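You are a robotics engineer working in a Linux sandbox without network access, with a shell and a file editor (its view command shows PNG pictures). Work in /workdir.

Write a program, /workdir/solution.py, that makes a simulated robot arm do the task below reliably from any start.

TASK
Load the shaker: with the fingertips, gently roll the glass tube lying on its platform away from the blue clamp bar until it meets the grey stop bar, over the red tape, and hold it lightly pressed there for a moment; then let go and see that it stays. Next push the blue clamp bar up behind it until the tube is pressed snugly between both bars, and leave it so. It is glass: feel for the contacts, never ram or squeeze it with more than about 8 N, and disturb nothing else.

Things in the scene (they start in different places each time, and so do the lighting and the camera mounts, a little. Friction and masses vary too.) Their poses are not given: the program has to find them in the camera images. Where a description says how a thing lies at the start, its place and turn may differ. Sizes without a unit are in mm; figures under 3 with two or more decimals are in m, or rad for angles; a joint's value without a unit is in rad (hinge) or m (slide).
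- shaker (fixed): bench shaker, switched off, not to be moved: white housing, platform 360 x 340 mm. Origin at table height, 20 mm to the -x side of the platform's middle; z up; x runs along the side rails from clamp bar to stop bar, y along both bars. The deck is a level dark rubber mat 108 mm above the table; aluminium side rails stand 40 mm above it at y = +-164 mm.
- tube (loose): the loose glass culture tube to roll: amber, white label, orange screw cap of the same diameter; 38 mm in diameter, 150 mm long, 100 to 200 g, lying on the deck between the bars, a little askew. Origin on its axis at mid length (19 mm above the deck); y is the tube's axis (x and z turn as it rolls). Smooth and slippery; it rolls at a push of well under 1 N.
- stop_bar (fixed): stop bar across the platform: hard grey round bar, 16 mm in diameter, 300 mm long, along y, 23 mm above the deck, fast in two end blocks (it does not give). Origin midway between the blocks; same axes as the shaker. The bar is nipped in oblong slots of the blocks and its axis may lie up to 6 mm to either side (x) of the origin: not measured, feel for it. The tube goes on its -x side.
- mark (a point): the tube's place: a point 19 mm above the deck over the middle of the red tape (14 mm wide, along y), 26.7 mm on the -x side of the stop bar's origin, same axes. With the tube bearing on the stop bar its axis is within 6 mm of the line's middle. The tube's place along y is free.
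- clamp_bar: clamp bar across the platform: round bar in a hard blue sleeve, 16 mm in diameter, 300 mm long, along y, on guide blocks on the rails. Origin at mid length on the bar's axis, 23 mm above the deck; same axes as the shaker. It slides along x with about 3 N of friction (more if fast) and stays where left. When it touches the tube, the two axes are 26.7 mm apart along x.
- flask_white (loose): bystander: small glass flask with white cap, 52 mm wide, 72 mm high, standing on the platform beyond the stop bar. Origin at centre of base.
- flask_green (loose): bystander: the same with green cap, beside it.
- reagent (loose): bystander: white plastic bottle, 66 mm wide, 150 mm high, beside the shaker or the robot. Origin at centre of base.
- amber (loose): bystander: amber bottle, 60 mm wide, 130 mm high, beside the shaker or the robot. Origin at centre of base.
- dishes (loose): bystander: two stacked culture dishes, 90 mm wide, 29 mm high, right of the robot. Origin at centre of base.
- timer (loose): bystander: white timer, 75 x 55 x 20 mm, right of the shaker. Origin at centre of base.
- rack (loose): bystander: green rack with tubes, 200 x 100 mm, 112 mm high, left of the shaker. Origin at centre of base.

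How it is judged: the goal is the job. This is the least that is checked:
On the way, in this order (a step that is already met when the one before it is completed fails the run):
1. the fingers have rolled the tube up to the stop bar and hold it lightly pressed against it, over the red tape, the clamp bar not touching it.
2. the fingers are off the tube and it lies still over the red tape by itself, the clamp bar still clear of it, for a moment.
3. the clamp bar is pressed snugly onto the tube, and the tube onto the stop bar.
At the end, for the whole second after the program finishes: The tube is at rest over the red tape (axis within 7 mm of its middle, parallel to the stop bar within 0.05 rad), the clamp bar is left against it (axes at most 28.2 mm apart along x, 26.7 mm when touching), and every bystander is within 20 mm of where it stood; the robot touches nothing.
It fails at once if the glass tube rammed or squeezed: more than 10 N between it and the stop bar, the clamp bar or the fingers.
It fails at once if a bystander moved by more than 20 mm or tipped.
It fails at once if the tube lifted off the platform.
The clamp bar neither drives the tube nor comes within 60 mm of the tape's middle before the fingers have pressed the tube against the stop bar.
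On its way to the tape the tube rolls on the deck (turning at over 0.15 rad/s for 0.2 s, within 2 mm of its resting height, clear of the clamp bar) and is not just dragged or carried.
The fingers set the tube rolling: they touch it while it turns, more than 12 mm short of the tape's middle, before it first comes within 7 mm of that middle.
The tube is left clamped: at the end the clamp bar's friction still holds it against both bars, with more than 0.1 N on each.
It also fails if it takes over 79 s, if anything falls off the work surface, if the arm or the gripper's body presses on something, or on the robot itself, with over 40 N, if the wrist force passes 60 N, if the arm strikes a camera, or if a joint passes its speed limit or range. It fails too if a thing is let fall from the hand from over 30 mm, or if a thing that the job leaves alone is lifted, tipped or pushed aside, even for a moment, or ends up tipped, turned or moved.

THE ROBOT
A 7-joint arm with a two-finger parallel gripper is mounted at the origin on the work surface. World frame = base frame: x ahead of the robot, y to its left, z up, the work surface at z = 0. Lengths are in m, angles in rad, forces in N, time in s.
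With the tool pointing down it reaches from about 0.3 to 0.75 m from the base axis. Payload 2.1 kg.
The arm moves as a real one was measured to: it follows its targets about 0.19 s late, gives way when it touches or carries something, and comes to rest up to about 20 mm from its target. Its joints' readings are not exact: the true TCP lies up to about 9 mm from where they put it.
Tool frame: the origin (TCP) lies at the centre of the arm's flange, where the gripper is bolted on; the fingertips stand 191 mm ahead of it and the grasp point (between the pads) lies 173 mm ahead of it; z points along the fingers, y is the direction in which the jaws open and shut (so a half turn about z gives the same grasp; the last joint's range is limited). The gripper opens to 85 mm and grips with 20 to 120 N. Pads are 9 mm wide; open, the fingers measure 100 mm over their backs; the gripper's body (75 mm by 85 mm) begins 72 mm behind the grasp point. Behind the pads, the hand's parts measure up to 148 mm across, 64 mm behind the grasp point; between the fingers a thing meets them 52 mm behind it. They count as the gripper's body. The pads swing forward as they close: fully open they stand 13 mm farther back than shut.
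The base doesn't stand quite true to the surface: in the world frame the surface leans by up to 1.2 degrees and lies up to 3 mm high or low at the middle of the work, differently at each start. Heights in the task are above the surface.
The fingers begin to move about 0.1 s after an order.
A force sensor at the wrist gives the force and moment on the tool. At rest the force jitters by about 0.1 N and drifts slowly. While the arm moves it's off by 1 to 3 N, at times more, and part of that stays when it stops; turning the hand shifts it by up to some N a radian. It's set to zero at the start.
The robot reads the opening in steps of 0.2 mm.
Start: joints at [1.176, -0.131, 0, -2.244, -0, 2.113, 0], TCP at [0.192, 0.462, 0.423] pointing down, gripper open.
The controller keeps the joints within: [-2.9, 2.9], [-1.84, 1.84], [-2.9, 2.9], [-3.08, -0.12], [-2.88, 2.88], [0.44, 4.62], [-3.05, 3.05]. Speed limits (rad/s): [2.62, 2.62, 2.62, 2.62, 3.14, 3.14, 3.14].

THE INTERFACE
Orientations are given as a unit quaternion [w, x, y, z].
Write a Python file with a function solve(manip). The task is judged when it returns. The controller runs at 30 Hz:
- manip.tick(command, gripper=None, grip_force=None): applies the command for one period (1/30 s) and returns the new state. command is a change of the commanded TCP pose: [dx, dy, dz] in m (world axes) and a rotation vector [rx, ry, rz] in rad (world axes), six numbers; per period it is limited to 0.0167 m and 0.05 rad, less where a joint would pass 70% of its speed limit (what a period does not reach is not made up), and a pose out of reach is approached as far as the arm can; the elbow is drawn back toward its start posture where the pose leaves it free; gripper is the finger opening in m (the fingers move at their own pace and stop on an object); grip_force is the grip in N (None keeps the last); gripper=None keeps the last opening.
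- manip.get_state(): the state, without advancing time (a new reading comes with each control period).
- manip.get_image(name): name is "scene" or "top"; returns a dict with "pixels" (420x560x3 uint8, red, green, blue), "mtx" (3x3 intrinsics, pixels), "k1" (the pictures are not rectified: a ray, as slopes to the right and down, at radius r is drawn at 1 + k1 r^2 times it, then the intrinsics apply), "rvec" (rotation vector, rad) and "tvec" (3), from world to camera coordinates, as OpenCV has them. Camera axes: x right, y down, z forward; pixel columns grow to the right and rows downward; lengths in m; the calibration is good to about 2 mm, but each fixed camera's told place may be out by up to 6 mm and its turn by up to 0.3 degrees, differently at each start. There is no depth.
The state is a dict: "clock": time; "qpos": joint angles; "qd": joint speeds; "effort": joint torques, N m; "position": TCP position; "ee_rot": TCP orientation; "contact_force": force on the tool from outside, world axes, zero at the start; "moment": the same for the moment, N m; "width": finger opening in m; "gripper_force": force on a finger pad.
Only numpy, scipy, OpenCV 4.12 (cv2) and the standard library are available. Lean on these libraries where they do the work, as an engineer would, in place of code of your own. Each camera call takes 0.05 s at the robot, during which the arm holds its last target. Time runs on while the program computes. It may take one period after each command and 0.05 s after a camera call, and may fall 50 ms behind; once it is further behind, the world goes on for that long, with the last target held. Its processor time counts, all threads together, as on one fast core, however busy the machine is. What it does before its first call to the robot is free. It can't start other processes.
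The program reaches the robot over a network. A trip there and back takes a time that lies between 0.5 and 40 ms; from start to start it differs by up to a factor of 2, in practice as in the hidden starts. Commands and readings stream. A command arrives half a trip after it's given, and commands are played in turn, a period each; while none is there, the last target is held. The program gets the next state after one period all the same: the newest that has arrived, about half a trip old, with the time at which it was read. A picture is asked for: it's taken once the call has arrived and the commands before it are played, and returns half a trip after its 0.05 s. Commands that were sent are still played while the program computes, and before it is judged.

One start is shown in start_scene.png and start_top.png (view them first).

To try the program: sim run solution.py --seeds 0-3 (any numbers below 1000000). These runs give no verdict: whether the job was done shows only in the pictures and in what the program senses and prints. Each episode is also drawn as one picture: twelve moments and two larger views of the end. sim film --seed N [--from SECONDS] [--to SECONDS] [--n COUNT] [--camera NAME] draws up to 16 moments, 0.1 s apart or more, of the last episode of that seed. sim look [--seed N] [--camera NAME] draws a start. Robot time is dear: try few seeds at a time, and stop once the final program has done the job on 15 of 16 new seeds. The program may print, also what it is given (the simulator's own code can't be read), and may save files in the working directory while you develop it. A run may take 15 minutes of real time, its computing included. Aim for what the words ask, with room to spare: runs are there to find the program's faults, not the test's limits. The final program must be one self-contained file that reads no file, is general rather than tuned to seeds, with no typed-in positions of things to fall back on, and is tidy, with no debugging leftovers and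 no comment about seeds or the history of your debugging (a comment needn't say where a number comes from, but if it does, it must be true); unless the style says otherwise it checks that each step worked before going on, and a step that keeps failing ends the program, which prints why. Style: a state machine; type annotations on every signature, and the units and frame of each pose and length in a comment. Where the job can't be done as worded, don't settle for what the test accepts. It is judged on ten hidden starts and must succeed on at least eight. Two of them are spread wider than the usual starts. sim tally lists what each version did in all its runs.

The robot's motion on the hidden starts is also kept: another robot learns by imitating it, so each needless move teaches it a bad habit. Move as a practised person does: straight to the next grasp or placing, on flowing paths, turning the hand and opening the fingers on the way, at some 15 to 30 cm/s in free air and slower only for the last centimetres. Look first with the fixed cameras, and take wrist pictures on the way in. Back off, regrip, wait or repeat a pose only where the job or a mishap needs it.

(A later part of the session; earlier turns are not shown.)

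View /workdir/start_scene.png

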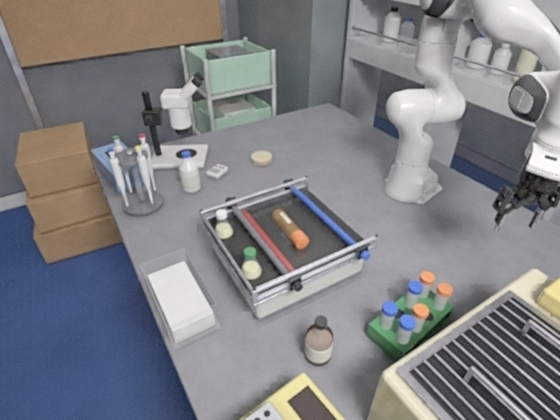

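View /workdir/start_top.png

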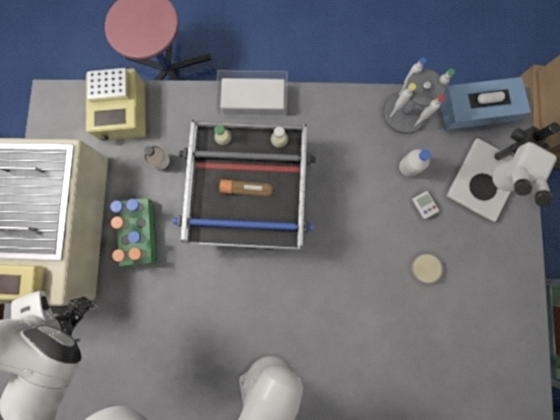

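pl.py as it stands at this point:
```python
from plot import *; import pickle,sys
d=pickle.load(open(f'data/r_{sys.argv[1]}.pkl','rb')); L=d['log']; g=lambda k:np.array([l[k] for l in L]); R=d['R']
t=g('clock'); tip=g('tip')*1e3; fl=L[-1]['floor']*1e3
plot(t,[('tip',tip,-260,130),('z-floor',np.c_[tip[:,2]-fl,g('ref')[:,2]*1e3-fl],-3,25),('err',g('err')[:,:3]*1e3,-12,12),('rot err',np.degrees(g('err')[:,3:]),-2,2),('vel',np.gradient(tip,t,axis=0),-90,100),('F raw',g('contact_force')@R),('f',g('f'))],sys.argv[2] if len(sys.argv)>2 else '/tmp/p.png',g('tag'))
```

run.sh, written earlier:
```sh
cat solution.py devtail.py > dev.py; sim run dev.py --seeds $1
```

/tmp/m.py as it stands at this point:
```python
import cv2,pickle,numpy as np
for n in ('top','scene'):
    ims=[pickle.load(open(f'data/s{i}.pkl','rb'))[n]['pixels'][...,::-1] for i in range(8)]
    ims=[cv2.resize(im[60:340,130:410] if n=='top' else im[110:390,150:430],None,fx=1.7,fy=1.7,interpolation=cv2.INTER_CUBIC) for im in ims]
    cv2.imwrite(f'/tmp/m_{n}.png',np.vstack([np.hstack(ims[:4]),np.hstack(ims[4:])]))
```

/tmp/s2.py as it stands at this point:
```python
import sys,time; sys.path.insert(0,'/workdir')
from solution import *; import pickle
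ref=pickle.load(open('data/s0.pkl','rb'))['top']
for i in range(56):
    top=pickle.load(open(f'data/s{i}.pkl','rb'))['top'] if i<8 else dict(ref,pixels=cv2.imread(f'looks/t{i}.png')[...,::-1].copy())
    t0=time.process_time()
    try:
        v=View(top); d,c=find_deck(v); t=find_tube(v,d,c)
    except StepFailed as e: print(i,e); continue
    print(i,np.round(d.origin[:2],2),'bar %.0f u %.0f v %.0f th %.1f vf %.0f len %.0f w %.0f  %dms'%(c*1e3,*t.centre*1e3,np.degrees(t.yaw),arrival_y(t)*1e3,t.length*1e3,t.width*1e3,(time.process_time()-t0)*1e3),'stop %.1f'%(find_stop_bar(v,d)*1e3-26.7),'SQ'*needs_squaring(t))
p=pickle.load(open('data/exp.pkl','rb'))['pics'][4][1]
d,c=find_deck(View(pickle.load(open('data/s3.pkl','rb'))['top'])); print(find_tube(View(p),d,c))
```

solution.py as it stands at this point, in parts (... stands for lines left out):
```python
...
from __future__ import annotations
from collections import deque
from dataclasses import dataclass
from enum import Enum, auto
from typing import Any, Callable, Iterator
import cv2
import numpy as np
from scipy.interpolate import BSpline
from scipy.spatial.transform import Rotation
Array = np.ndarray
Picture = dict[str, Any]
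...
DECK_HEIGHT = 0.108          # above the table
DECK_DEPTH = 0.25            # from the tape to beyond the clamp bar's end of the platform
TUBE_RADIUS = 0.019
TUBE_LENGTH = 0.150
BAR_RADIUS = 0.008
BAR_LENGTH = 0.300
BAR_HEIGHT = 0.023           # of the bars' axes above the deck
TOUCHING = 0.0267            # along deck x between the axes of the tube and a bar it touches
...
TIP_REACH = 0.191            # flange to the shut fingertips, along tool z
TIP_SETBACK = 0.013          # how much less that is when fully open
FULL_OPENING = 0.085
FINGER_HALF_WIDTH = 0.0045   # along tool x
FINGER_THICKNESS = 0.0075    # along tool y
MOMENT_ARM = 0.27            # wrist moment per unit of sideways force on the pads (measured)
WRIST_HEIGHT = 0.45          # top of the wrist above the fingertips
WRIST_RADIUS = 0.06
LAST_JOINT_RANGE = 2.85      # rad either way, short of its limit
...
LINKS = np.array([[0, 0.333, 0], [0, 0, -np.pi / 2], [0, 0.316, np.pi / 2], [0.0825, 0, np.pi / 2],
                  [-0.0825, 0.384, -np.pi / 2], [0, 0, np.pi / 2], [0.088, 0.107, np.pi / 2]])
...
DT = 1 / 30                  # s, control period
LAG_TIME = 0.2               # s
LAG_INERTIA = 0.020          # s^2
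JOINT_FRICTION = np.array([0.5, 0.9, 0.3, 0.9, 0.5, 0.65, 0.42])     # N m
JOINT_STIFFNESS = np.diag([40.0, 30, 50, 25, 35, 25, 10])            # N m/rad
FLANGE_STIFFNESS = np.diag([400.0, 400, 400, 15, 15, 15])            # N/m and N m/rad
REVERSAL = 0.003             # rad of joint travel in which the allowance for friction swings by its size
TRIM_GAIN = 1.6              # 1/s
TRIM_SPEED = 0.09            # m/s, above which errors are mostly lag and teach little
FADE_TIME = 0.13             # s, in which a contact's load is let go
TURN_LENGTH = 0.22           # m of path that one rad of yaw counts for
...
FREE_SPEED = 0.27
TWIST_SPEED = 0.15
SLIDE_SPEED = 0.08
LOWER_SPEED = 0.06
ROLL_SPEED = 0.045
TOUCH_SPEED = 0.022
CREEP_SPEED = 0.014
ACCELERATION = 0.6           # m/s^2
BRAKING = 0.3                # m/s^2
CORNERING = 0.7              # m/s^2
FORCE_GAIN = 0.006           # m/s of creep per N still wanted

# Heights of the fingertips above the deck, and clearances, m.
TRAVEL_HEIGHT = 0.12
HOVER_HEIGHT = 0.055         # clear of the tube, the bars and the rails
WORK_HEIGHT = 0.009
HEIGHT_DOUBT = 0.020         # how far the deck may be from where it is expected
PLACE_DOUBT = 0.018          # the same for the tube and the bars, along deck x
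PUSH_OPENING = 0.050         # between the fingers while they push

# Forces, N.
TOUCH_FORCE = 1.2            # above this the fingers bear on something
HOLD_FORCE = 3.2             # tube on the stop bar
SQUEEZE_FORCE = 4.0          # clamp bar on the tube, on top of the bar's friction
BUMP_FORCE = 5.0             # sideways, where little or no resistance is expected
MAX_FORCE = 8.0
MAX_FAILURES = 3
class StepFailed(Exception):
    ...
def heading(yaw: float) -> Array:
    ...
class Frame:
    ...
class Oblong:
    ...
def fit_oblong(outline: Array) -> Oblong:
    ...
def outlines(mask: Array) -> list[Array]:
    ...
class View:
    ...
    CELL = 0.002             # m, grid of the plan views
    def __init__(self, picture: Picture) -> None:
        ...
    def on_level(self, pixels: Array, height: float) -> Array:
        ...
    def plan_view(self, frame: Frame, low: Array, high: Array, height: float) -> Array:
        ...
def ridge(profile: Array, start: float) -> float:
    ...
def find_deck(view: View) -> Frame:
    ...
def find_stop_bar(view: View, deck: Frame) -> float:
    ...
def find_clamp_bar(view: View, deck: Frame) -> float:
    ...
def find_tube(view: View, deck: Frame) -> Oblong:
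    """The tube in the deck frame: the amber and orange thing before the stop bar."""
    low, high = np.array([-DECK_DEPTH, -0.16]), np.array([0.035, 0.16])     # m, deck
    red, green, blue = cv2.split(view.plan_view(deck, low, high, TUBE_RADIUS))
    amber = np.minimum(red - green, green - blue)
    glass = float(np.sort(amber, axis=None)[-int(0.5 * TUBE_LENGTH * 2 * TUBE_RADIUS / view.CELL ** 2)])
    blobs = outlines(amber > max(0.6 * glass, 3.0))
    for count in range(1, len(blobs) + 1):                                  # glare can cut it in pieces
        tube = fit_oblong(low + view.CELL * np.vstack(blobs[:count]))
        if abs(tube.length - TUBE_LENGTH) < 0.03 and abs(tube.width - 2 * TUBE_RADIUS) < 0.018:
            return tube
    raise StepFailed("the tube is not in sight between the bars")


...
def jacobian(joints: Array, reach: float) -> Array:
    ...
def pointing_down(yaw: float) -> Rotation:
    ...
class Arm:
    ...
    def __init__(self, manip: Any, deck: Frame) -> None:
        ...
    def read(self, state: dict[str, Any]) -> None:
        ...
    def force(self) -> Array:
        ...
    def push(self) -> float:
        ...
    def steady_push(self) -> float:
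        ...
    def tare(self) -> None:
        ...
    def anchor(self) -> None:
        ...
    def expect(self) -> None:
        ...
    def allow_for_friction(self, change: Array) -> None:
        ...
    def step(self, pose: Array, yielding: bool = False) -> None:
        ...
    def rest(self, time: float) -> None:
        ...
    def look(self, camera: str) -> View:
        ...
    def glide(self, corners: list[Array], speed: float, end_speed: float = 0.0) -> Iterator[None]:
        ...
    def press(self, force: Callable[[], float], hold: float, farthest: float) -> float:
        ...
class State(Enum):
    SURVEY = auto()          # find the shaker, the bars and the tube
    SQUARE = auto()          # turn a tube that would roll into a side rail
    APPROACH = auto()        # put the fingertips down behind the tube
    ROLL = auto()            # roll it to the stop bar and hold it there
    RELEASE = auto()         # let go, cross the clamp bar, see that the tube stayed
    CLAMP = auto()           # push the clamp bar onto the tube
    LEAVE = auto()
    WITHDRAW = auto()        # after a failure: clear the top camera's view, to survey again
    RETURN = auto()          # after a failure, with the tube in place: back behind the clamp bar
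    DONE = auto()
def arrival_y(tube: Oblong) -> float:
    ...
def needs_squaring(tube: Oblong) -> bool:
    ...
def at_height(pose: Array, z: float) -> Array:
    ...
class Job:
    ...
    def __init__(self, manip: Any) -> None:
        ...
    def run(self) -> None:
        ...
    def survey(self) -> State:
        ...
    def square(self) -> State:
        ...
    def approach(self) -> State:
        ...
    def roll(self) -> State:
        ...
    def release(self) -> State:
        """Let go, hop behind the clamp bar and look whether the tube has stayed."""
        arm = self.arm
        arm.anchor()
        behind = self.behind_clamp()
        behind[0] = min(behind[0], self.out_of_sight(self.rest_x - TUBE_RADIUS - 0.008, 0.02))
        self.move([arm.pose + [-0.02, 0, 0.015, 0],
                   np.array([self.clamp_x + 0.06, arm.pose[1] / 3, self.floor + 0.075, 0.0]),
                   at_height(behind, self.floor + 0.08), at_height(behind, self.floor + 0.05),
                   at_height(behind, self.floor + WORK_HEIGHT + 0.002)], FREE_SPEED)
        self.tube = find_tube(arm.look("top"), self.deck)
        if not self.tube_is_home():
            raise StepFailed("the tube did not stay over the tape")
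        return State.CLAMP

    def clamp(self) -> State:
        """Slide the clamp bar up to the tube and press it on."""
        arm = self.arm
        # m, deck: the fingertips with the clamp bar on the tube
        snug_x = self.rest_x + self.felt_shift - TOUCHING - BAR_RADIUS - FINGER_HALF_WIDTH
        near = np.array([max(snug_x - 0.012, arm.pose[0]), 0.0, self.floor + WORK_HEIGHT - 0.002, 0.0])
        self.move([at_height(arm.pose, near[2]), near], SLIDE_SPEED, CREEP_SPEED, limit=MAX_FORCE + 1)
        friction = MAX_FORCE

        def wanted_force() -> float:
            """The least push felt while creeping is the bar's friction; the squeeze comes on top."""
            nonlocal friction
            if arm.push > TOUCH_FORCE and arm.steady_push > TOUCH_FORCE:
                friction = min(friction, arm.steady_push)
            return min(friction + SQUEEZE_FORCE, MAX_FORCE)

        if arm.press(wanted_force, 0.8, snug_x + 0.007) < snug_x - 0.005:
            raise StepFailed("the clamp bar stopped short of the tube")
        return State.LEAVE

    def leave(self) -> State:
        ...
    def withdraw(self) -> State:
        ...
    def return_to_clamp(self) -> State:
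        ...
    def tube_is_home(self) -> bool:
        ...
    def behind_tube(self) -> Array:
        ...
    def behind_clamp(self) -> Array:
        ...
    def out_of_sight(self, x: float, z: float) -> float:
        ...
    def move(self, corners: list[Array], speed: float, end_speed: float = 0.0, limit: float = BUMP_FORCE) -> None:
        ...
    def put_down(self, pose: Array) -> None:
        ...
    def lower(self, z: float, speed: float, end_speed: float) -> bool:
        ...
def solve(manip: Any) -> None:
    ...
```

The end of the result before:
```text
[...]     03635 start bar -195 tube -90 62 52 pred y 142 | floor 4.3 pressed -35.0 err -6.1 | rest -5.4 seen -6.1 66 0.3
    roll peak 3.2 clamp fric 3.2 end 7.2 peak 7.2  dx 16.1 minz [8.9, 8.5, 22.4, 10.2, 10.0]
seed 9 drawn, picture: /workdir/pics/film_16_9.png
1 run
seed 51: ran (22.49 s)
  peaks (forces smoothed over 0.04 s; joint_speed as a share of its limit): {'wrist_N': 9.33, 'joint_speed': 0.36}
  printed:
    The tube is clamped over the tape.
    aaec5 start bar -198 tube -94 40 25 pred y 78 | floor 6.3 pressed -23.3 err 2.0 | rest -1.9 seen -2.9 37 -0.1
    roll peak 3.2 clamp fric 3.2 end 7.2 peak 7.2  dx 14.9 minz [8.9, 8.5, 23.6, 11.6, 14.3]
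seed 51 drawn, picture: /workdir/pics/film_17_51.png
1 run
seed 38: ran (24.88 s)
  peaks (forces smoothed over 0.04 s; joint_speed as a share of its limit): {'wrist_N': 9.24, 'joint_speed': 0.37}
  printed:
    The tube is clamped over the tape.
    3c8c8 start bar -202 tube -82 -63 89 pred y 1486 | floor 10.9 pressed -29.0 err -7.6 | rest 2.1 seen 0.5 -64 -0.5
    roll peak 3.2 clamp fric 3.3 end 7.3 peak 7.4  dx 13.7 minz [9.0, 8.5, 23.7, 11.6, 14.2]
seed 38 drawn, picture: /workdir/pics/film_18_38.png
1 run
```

```bash
cd /workdir; python3 - <<'E'
s=open('solution.py').read()
s=s.replace("abs(tube.length - TUBE_LENGTH) < 0.03 and abs(tube.width - 2 * TUBE_RADIUS) < 0.018:","0.82 < tube.length / TUBE_LENGTH < 1.25 and 0.6 < tube.width / (2 * TUBE_RADIUS) < 1.7:")
s=s.replace("        tube = fit_oblong(low + view.CELL * np.vstack(blobs[:count]))\n","        tube = fit_oblong(low + view.CELL * np.vstack(blobs[:count]))       # a slanting view enlarges it\n")
open('solution.py','w').write(s)
from solution import *
import pickle
d=pickle.load(open('data/s2.pkl','rb')); print(find_tube(View(d['scene']),find_deck(View(d['top']))))
E
cat solution.py > probe.py; cat >> probe.py <<'E'
def probe(j,name):
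    a=j.arm; a.opening=0.0; y=j.tube.centre[1]+0.075+0.0075
    p=np.array([j.rest_x+j.felt_shift,y+0.016,j.floor+0.016,0])
    j.move([at_height(a.pose,.09),at_height(a.pose,.09),at_height(p,.09),at_height(p,.06)],.27,limit=9); a.rest(.3); j.move([p],.06); a.rest(.3); a.tare(); out=[]; n=0
    for i in range(130):
        a.step(a.pose-[0,.008*DT,0,0]); out.append((round(a.tip[1]*1e3,1),round(a.force[1],2)))
        n+=a.force[1]>.25
        if a.force[1]>6 or n>30: break
    print(name,[(float(x),float(f)) for x,f in out[-45::2]])
    j.tube.centre[1]=a.tip[1]-0.0825
    a.anchor(); j.move([a.pose+[0,.01,0,0],a.pose+[0,.01,.07,0]],.2,limit=20); a.opening=.05
def solve(manip):
    j=Job(manip); j.survey(); j.approach(); j.roll(); j.release(); probe(j,'free'); j.return_to_clamp(); j.clamp(); j.leave(); probe(j,'clamped')
E
sim run probe.py --seeds 12
```

```text
seed 12: ran (32.77 s)
  peaks (forces smoothed over 0.04 s; joint_speed as a share of its limit): {'wrist_N': 8.93, 'joint_speed': 0.38}
  printed:
    free [(44.9, -0.07), (44.4, -0.07), (43.8, -0.07), (43.2, -0.05), (42.7, -0.04), (42.2, -0.05), (41.7, 0.02), (41.2, 0.43), (41.1, 0.33), (40.8, 0.35), (40.5, 0.55), (40.2, 0.6), (39.8, 0.65), (39.4, 0.68), (38.8, 0.66), (38.2, 0.72), (37.5, 0.67), (36.9, 0.72), (36.3, 0.75), (35.7, 0.7), (35.2, 0.71), (34.7, 0.73), (34.2, 0.75)]
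    clamped [(38.2, -0.03), (37.7, -0.01), (37.1, -0.04), (36.5, -0.05), (36.0, -0.05), (35.5, -0.05), (35.0, 0.0), (34.5, 0.36), (34.3, 0.38), (34.1, 0.33), (33.8, 0.55), (33.5, 0.75), (33.2, 0.88), (33.0, 1.03), (32.7, 1.3), (32.4, 1.43), (32.2, 1.66), (32.0, 2.61), (31.9, 2.54), (31.9, 2.77), (31.8, 3.02), (31.6, 3.05), (31.2, 3.05)]
seed 12 drawn, picture: /workdir/pics/film_19_12.png
1 run
Traceback (most recent call last):
  File "<stdin>", line 7, in <module>
  File "/workdir/solution.py", line 222, in find_tube
    raise StepFailed("the tube is not in sight between the bars")
solution.StepFailed: the tube is not in sight between the bars
```

```bash
cd /workdir; python3 - <<'E'
from solution import *
import pickle
d=pickle.load(open('data/s2.pkl','rb')); deck=find_deck(View(d['top'])); v=View(d['scene'])
low, high = np.array([-DECK_DEPTH, -0.16]), np.array([0.035, 0.16])
p=v.plan_view(deck, low, high, TUBE_RADIUS); r,g,b=cv2.split(p); a=np.minimum(r-g,g-b); gl=np.sort(a,axis=None)[-712]; print(gl)
print([fit_oblong(low+.002*o) for o in outlines(a>.6*gl)])
cv2.imwrite('/tmp/q.png',cv2.resize(np.hstack([p[...,::-1],np.dstack([a*8]*3),np.dstack([(a>.6*gl)*255]*3)]).clip(0,255).astype(np.uint8),None,fx=3,fy=3))
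E
bash run.sh 1-6
```

View /tmp/q.png

```text
25.486206
[Oblong(centre=array([-0.12087114,  0.00792233]), yaw=-0.07161446255484982, length=0.09498477777956629, width=0.0427183967278266)]
seed 1: ran (18.1 s, 0.44 s of it while the program computed)
  peaks (forces smoothed over 0.04 s; joint_speed as a share of its limit): {'wrist_N': 8.14, 'joint_speed': 0.34}
  printed:
    The tube is clamped over the tape.
    60120 start bar -191 tube -100 3 11 pred y 20 | floor 6.2 pressed -17.9 err 5.8 | rest -0.2 seen -1.0 21 -0.2
    roll peak 3.2 clamp fric 3.2 end 7.3 peak 7.6  dx 15.9 minz [8.6, 8.8, 21.4, 10.5, 9.9]
seed 2: ran (18.17 s, 0.57 s of it while the program computed)
  peaks (forces smoothed over 0.04 s; joint_speed as a share of its limit): {'wrist_N': 8.8, 'joint_speed': 0.34}
  printed:
    The tube is clamped over the tape.
    8ccba start bar -189 tube -110 -51 6 pred y -39 | floor 3.2 pressed -32.6 err -7.2 | rest -1.9 seen -3.3 -41 -0.5
    roll peak 3.2 clamp fric 2.8 end 7.2 peak 7.2  dx 15.4 minz [8.6, 8.7, 23.5, 11.3, 11.3]
seed 3: ran (19.73 s, 0.47 s of it while the program computed)
  peaks (forces smoothed over 0.04 s; joint_speed as a share of its limit): {'wrist_N': 7.72, 'joint_speed': 0.33}
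  printed:
    The tube is clamped over the tape.
    14e5c start bar -185 tube -89 11 -39 pred y -44 | floor 4.6 pressed -22.7 err -3.6 | rest 4.4 seen 2.6 -43 0.5
    roll peak 3.2 clamp fric 2.3 end 7.0 peak 7.1  dx 16.1 minz [7.9, 8.8, 21.4, 9.3, 8.3]
seed 4: ran (18.65 s, 0.55 s of it while the program computed)
  peaks (forces smoothed over 0.04 s; joint_speed as a share of its limit): {'wrist_N': 8.49, 'joint_speed': 0.31}
  printed:
    The tube is clamped over the tape.
    927f6 start bar -190 tube -83 17 -17 pred y -6 | floor 8.8 pressed -13.1 err 6.1 | rest 4.3 seen 3.5 1 -0.1
    roll peak 3.2 clamp fric 3.4 end 7.5 peak 7.7  dx 15.5 minz [8.8, 8.7, 22.1, 11.0, 10.8]
seed 5: ran (17.47 s)
  peaks (forces smoothed over 0.04 s; joint_speed as a share of its limit): {'wrist_N': 9.03, 'joint_speed': 0.26}
  printed:
    The tube is clamped over the tape.
    bd427 start bar -165 tube -78 -23 -24 pred y -52 | floor 8.9 pressed -27.3 err 2.3 | rest -6.1 seen -6.8 -49 0.0
    roll peak 3.2 clamp fric 3.5 end 7.6 peak 8.2  dx 15.4 minz [8.5, 8.7, 22.2, 11.2, 11.6]
seed 6: ran (18.8 s)
  peaks (forces smoothed over 0.04 s; joint_speed as a share of its limit): {'wrist_N': 8.33, 'joint_speed': 0.34}
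  printed:
    The tube is clamped over the tape.
    47573 start bar -211 tube -120 16 17 pred y 49 | floor 8.7 pressed -18.2 err 4.5 | rest 0.9 seen 0.6 45 0.1
    roll peak 3.2 clamp fric 3.2 end 7.2 peak 7.2  dx 15.9 minz [8.5, 8.6, 23.4, 10.8, 10.5]
seed 1 drawn, picture: /workdir/pics/film_25_1.png
seed 2 drawn, picture: /workdir/pics/film_25_2.png
seed 3 drawn, picture: /workdir/pics/film_25_3.png
seed 4 drawn, picture: /workdir/pics/film_25_4.png
seed 5 drawn, picture: /workdir/pics/film_25_5.png
seed 6 drawn, picture: /workdir/pics/film_25_6.png
6 run
```

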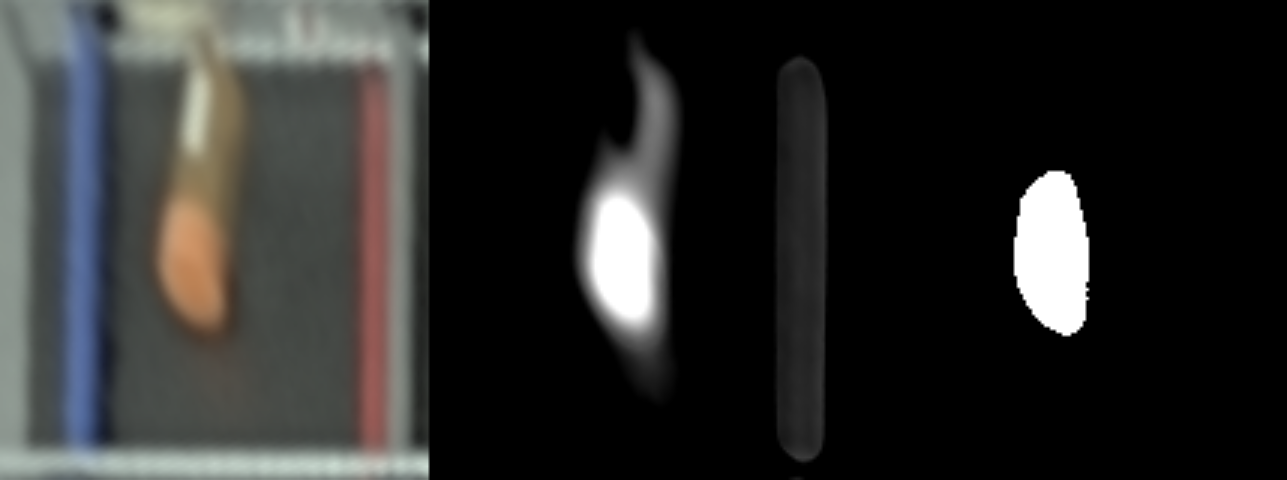

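```bash
cd /workdir; cat > chk.py <<'E'
import sys,pickle
from solution import *
for h in sys.argv[1:]:
    d=pickle.load(open(f'data/r_{h}.pkl','rb')); L=d['log']; g=lambda k:np.array([l[k] for l in L]); t=g('clock'); tip=g('tip'); tag=g('tag'); fl=L[-1]['floor']
    v=View(d['pics'][0]); deck=find_deck(v); cx=find_clamp_bar(v,deck); rest=find_stop_bar(v,deck)-TOUCHING
    sh=tip[tag=='rol.pr'][-1,0]-(rest-.0235); r=tip[tag=='rel']
    dx=np.maximum(np.abs(r[:,0]-sh-cx)-.0045,0); dz=np.maximum(r[:,2]-fl-.023,0)
    gaps=[(str(tag[i]),round(float(x),2)) for i,x in enumerate(np.diff(t)) if x>.04]
    k=np.where(tag=='rel')[0][-1]; vel=np.linalg.norm(np.gradient(tip,t,axis=0),axis=1)
    f=g('f'); cp=np.where(tag=='cla.pr')[0]; rp=np.where(tag=='rol.pr')[0]
    stop=lambda ix:ix[np.argmax(tip[ix,0]>tip[ix[-1],0]-.0012)]
    print(h,'t0 %.2f'%t[0],gaps,'hop clearance %.1f'%((np.hypot(dx,dz).min()-.008)*1e3),'dip %.1f'%((tip[k:k+12,2].min()-fl)*1e3),'max Fz rear %.1f'%f[k-5:k+8,2].max(),
      'v@stop %.0f v@clamp %.0f'%(vel[stop(rp)-3]*1e3,vel[stop(cp)-3]*1e3),'creep s %.1f %.1f'%(t[stop(rp)]-t[rp[0]],t[stop(cp)]-t[cp[0]]),'roll max %.1f'%np.abs(f[tag=='rol'][12:,:2]).max(),'vmax %.2f'%np.median(np.sort(vel)[-9:]))
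E
python3 chk.py 60120 8ccba 14e5c 927f6 bd427 47573 03635 aaec5 3c8c8; python3 pl.py 14e5c
```

View /tmp/p.png

```text
60120 t0 0.53 [('rel', 0.09)] hop clearance 19.7 dip 7.8 max Fz rear -0.9 v@stop 14 v@clamp 15 creep s 1.7 0.6 roll max 0.3 vmax 0.27
8ccba t0 0.67 [('rel', 0.1)] hop clearance 19.7 dip 8.1 max Fz rear -0.4 v@stop 14 v@clamp 17 creep s 0.8 0.7 roll max 0.3 vmax 0.27
14e5c t0 0.56 [('rel', 0.1)] hop clearance 20.3 dip 7.9 max Fz rear 0.9 v@stop 15 v@clamp 15 creep s 1.1 0.6 roll max 0.6 vmax 0.27
927f6 t0 0.64 [('rel', 0.1)] hop clearance 19.7 dip 7.8 max Fz rear 0.1 v@stop 14 v@clamp 14 creep s 1.9 0.7 roll max 0.6 vmax 0.27
bd427 t0 0.09 [('rel', 0.1)] hop clearance 19.0 dip 7.6 max Fz rear 0.4 v@stop 13 v@clamp 14 creep s 1.6 0.7 roll max 0.8 vmax 0.28
47573 t0 0.09 [('rel', 0.1)] hop clearance 19.8 dip 7.9 max Fz rear 0.1 v@stop 15 v@clamp 16 creep s 1.7 0.6 roll max 0.4 vmax 0.27
03635 t0 0.09 [('squ', 0.23), ('rel', 0.1)] hop clearance 17.4 dip 7.9 max Fz rear 0.4 v@stop 11 v@clamp 15 creep s 0.8 0.6 roll max 0.5 vmax 0.28
aaec5 t0 0.09 [('squ', 0.1), ('rel', 0.09)] hop clearance 18.5 dip 7.9 max Fz rear 0.2 v@stop 10 v@clamp 14 creep s 1.4 0.6 roll max 0.2 vmax 0.29
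3c8c8 t0 0.09 [('squ', 0.09), ('rel', 0.09)] hop clearance 18.9 dip 8.0 max Fz rear 0.7 v@stop 15 v@clamp 15 creep s 0.7 0.7 roll max 0.2 vmax 0.29
```

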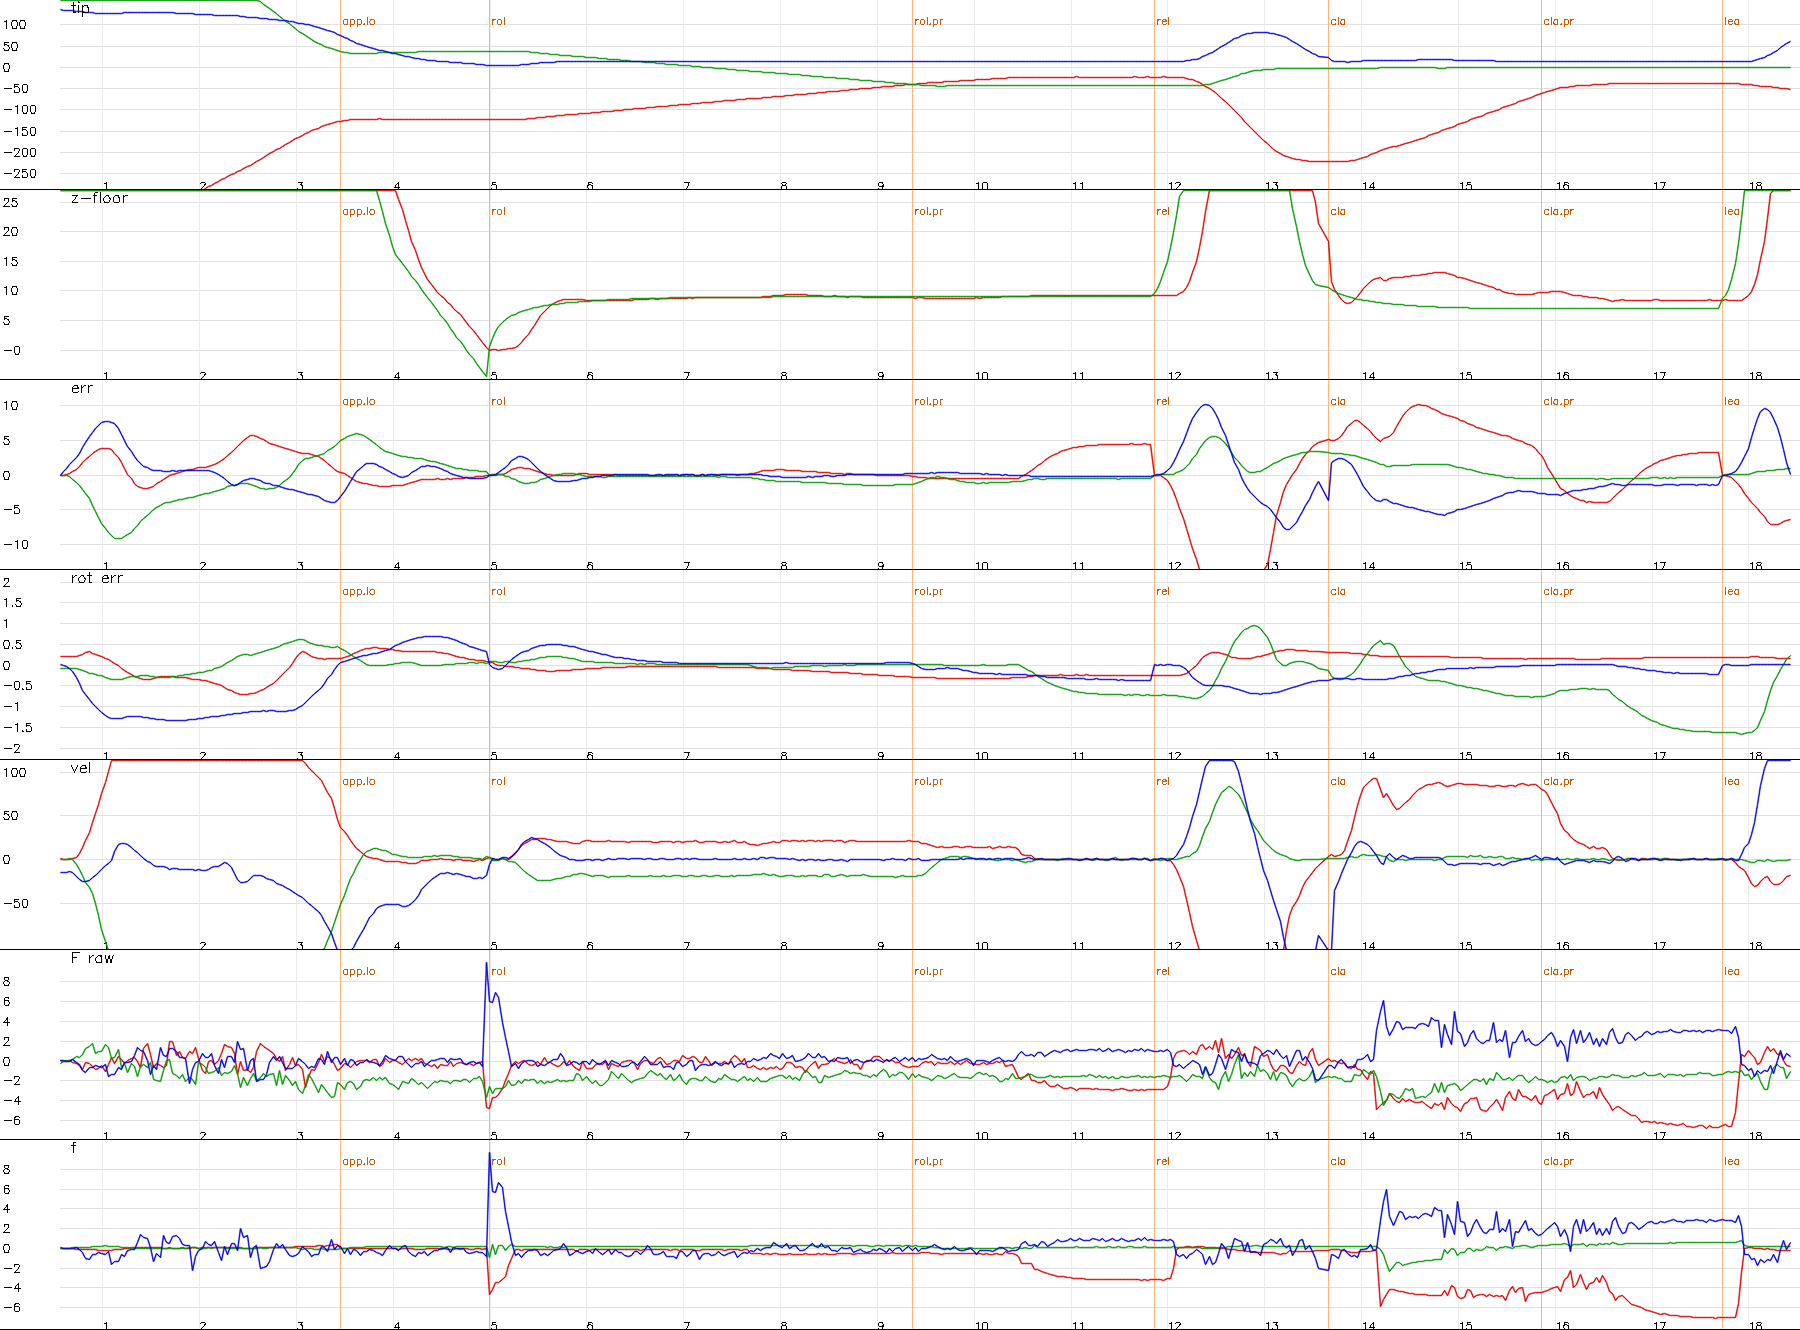

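```bash
cd /workdir; python3 - <<'E'
s=open('solution.py').read()
def rep(a,b):
    global s
    assert s.count(a)==1,(s.count(a),a)
    s=s.replace(a,b)
a=s.index("    amber = np.minimum"); b=s.index('    raise StepFailed("the tube is not in sight')
s=s[:a]+'''    amber = np.minimum(red - green, green - blue - 0.12 * (red - green))    # nil on the red tape
    half_area = int(TUBE_LENGTH * TUBE_RADIUS / view.CELL ** 2)             # cells
    typical = float(np.sort(amber, axis=None)[-half_area])
    for share in (0.6, 0.35):
        blobs = outlines(amber > max(share * typical, 3.0))
        for count in range(1, len(blobs) + 1):                              # glare can cut it in pieces
            tube = fit_oblong(low + view.CELL * np.vstack(blobs[:count]))   # a slanting view enlarges it
            if 0.85 < tube.length / TUBE_LENGTH < 1.25 and 0.6 < tube.width / (2 * TUBE_RADIUS) < 1.7:
                return tube
'''+s[b:]
rep("at_height(behind, self.floor + WORK_HEIGHT + 0.002)], FREE_SPEED)","at_height(behind, self.floor + WORK_HEIGHT)], FREE_SPEED)")
rep("self.floor + WORK_HEIGHT - 0.002, 0.0])\n        self.move([at_height(arm.pose, near[2]), near],","self.floor + WORK_HEIGHT, 0.0])\n        self.move([near],")
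rep("WORK_HEIGHT = 0.009","WORK_HEIGHT = 0.010")
open('solution.py','w').write(s)
from solution import *
import pickle,glob
for i in range(8):
    d=pickle.load(open(f'data/s{i}.pkl','rb')); v=View(d['top']); deck=find_deck(v); a=find_tube(v,deck)
    b=find_tube(View(d['scene']),deck); print(i,np.round([np.degrees(a.yaw),np.degrees(b.yaw),b.length*1e3,b.width*1e3],1))
ref=d['top']; W=[]
for i in range(8,56):
    v=View(dict(ref,pixels=cv2.imread(f'looks/t{i}.png')[...,::-1].copy())); deck=find_deck(v); t=find_tube(v,deck); W.append((t.length,t.width,find_clamp_bar(v,deck)))
print(np.min(W,0),np.max(W,0))
for f in glob.glob('data/r_*'):
    P=pickle.load(open(f,'rb'))['pics']; v=View(P[0]); deck=find_deck(v); t=find_tube(View(P[-1]),deck); print(f,np.round([(t.centre[0]-find_stop_bar(v,deck)+TOUCHING)*1e3,np.degrees(t.yaw),t.length*1e3,t.width*1e3],1), [round(float(np.degrees(find_tube(View(p),deck).yaw)),1) for p in P[1:-1]])
E
cat solution.py devtail.py > inj1.py; cat >> inj1.py <<'E'
_bt=Job.behind_tube
Job.behind_tube=lambda s:_bt(s)-[0.019,0,0,0]
_pr=Arm.press; _n=[0]
def press(s,f,h,far):
    _n[0]+=1
    if _n[0]==2: raise StepFailed('injected')
    return _pr(s,f,h,far)
Arm.press=press
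E
sim run inj1.py --seeds 12; python3 pl.py d607d /tmp/p.png
cat solution.py devtail.py > inj2.py; cat >> inj2.py <<'E'
_bt=Job.behind_tube
Job.behind_tube=lambda s:_bt(s)+[0.017,0,0,0]
E
sim run inj2.py --seeds 12; python3 pl.py d607d /tmp/p2.png
```

View /tmp/p.png

View /tmp/p2.png

```text
0 [ 18.9  18.1 159.7  46.7]
1 [ 10.6   7.9 148.7  49.6]
2 [  6.2   6.  134.8  42.7]
3 [-38.8 -38.  171.9  38.1]
4 [-17.1 -17.5 170.4  37.8]
5 [-24.  -24.1 163.3  37.9]
6 [ 16.8  15.6 147.   49. ]
7 [-18.9 -19.4 167.7  38.1]
[ 0.13849047  0.03793922 -0.21340191] [ 0.15221596  0.04147399 -0.1668145 ]
data/r_bd427.pkl [ -0.4  -0.3 143.6  34.4] []
data/r_89c78.pkl [ -0.8   0.4 143.8  36.5] []
data/r_927f6.pkl [ -0.7  -0.2 137.7  35.7] []
data/r_aaec5.pkl [ -1.5  -0.3 144.6  34.4] [-4.6]
data/r_03635.pkl [-6.000e-01  1.000e-01  1.411e+02  3.550e+01] [-3.6]
data/r_3c8c8.pkl [ -1.7  -0.7 146.4  35.8] [-1.0]
data/r_60120.pkl [ -0.7  -0.2 144.5  33.5] []
data/r_14e5c.pkl [-1.700e+00 -1.000e-01  1.441e+02  3.450e+01] []
data/r_d607d.pkl [-9.000e-01 -1.000e-01  1.461e+02  3.970e+01] []
data/r_47573.pkl [2.00e-01 1.00e-01 1.46e+02 3.71e+01] []
data/r_8ccba.pkl [ -1.3  -0.4 144.2  36.8] []
seed 12: ran (21.73 s)
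  peaks (forces smoothed over 0.04 s; joint_speed as a share of its limit): {'wrist_N': 12.74, 'joint_speed': 0.3}
  printed:
    APPROACH failed: the fingertips came down on something
    APPROACH failed: the fingertips came down on something
    CLAMP failed: injected
    Giving up after 3 failures.
    d607d start bar -177 tube -118 -37 -2 pred y -41 | floor 6.0 pressed -18.6 err -1.0 | rest 5.8 seen 4.5 -42 0.5
seed 12 drawn, picture: /workdir/pics/film_26_12.png
1 run
seed 12: ran (17.05 s, 0.09 s of it while the program computed)
  peaks (forces smoothed over 0.04 s; joint_speed as a share of its limit): {'wrist_N': 9.06, 'joint_speed': 0.29}
  printed:
    The tube is clamped over the tape.
    d607d start bar -177 tube -118 -37 -2 pred y -41 | floor 6.4 pressed -18.6 err -1.0 | rest 5.8 seen 4.8 -41 0.2
    roll peak 3.2 clamp fric 3.5 end 7.5 peak 7.5  dx 14.0 minz [9.7, 9.5, 21.8, 13.3, 16.1]
seed 12 drawn, picture: /workdir/pics/film_27_12.png
1 run
```

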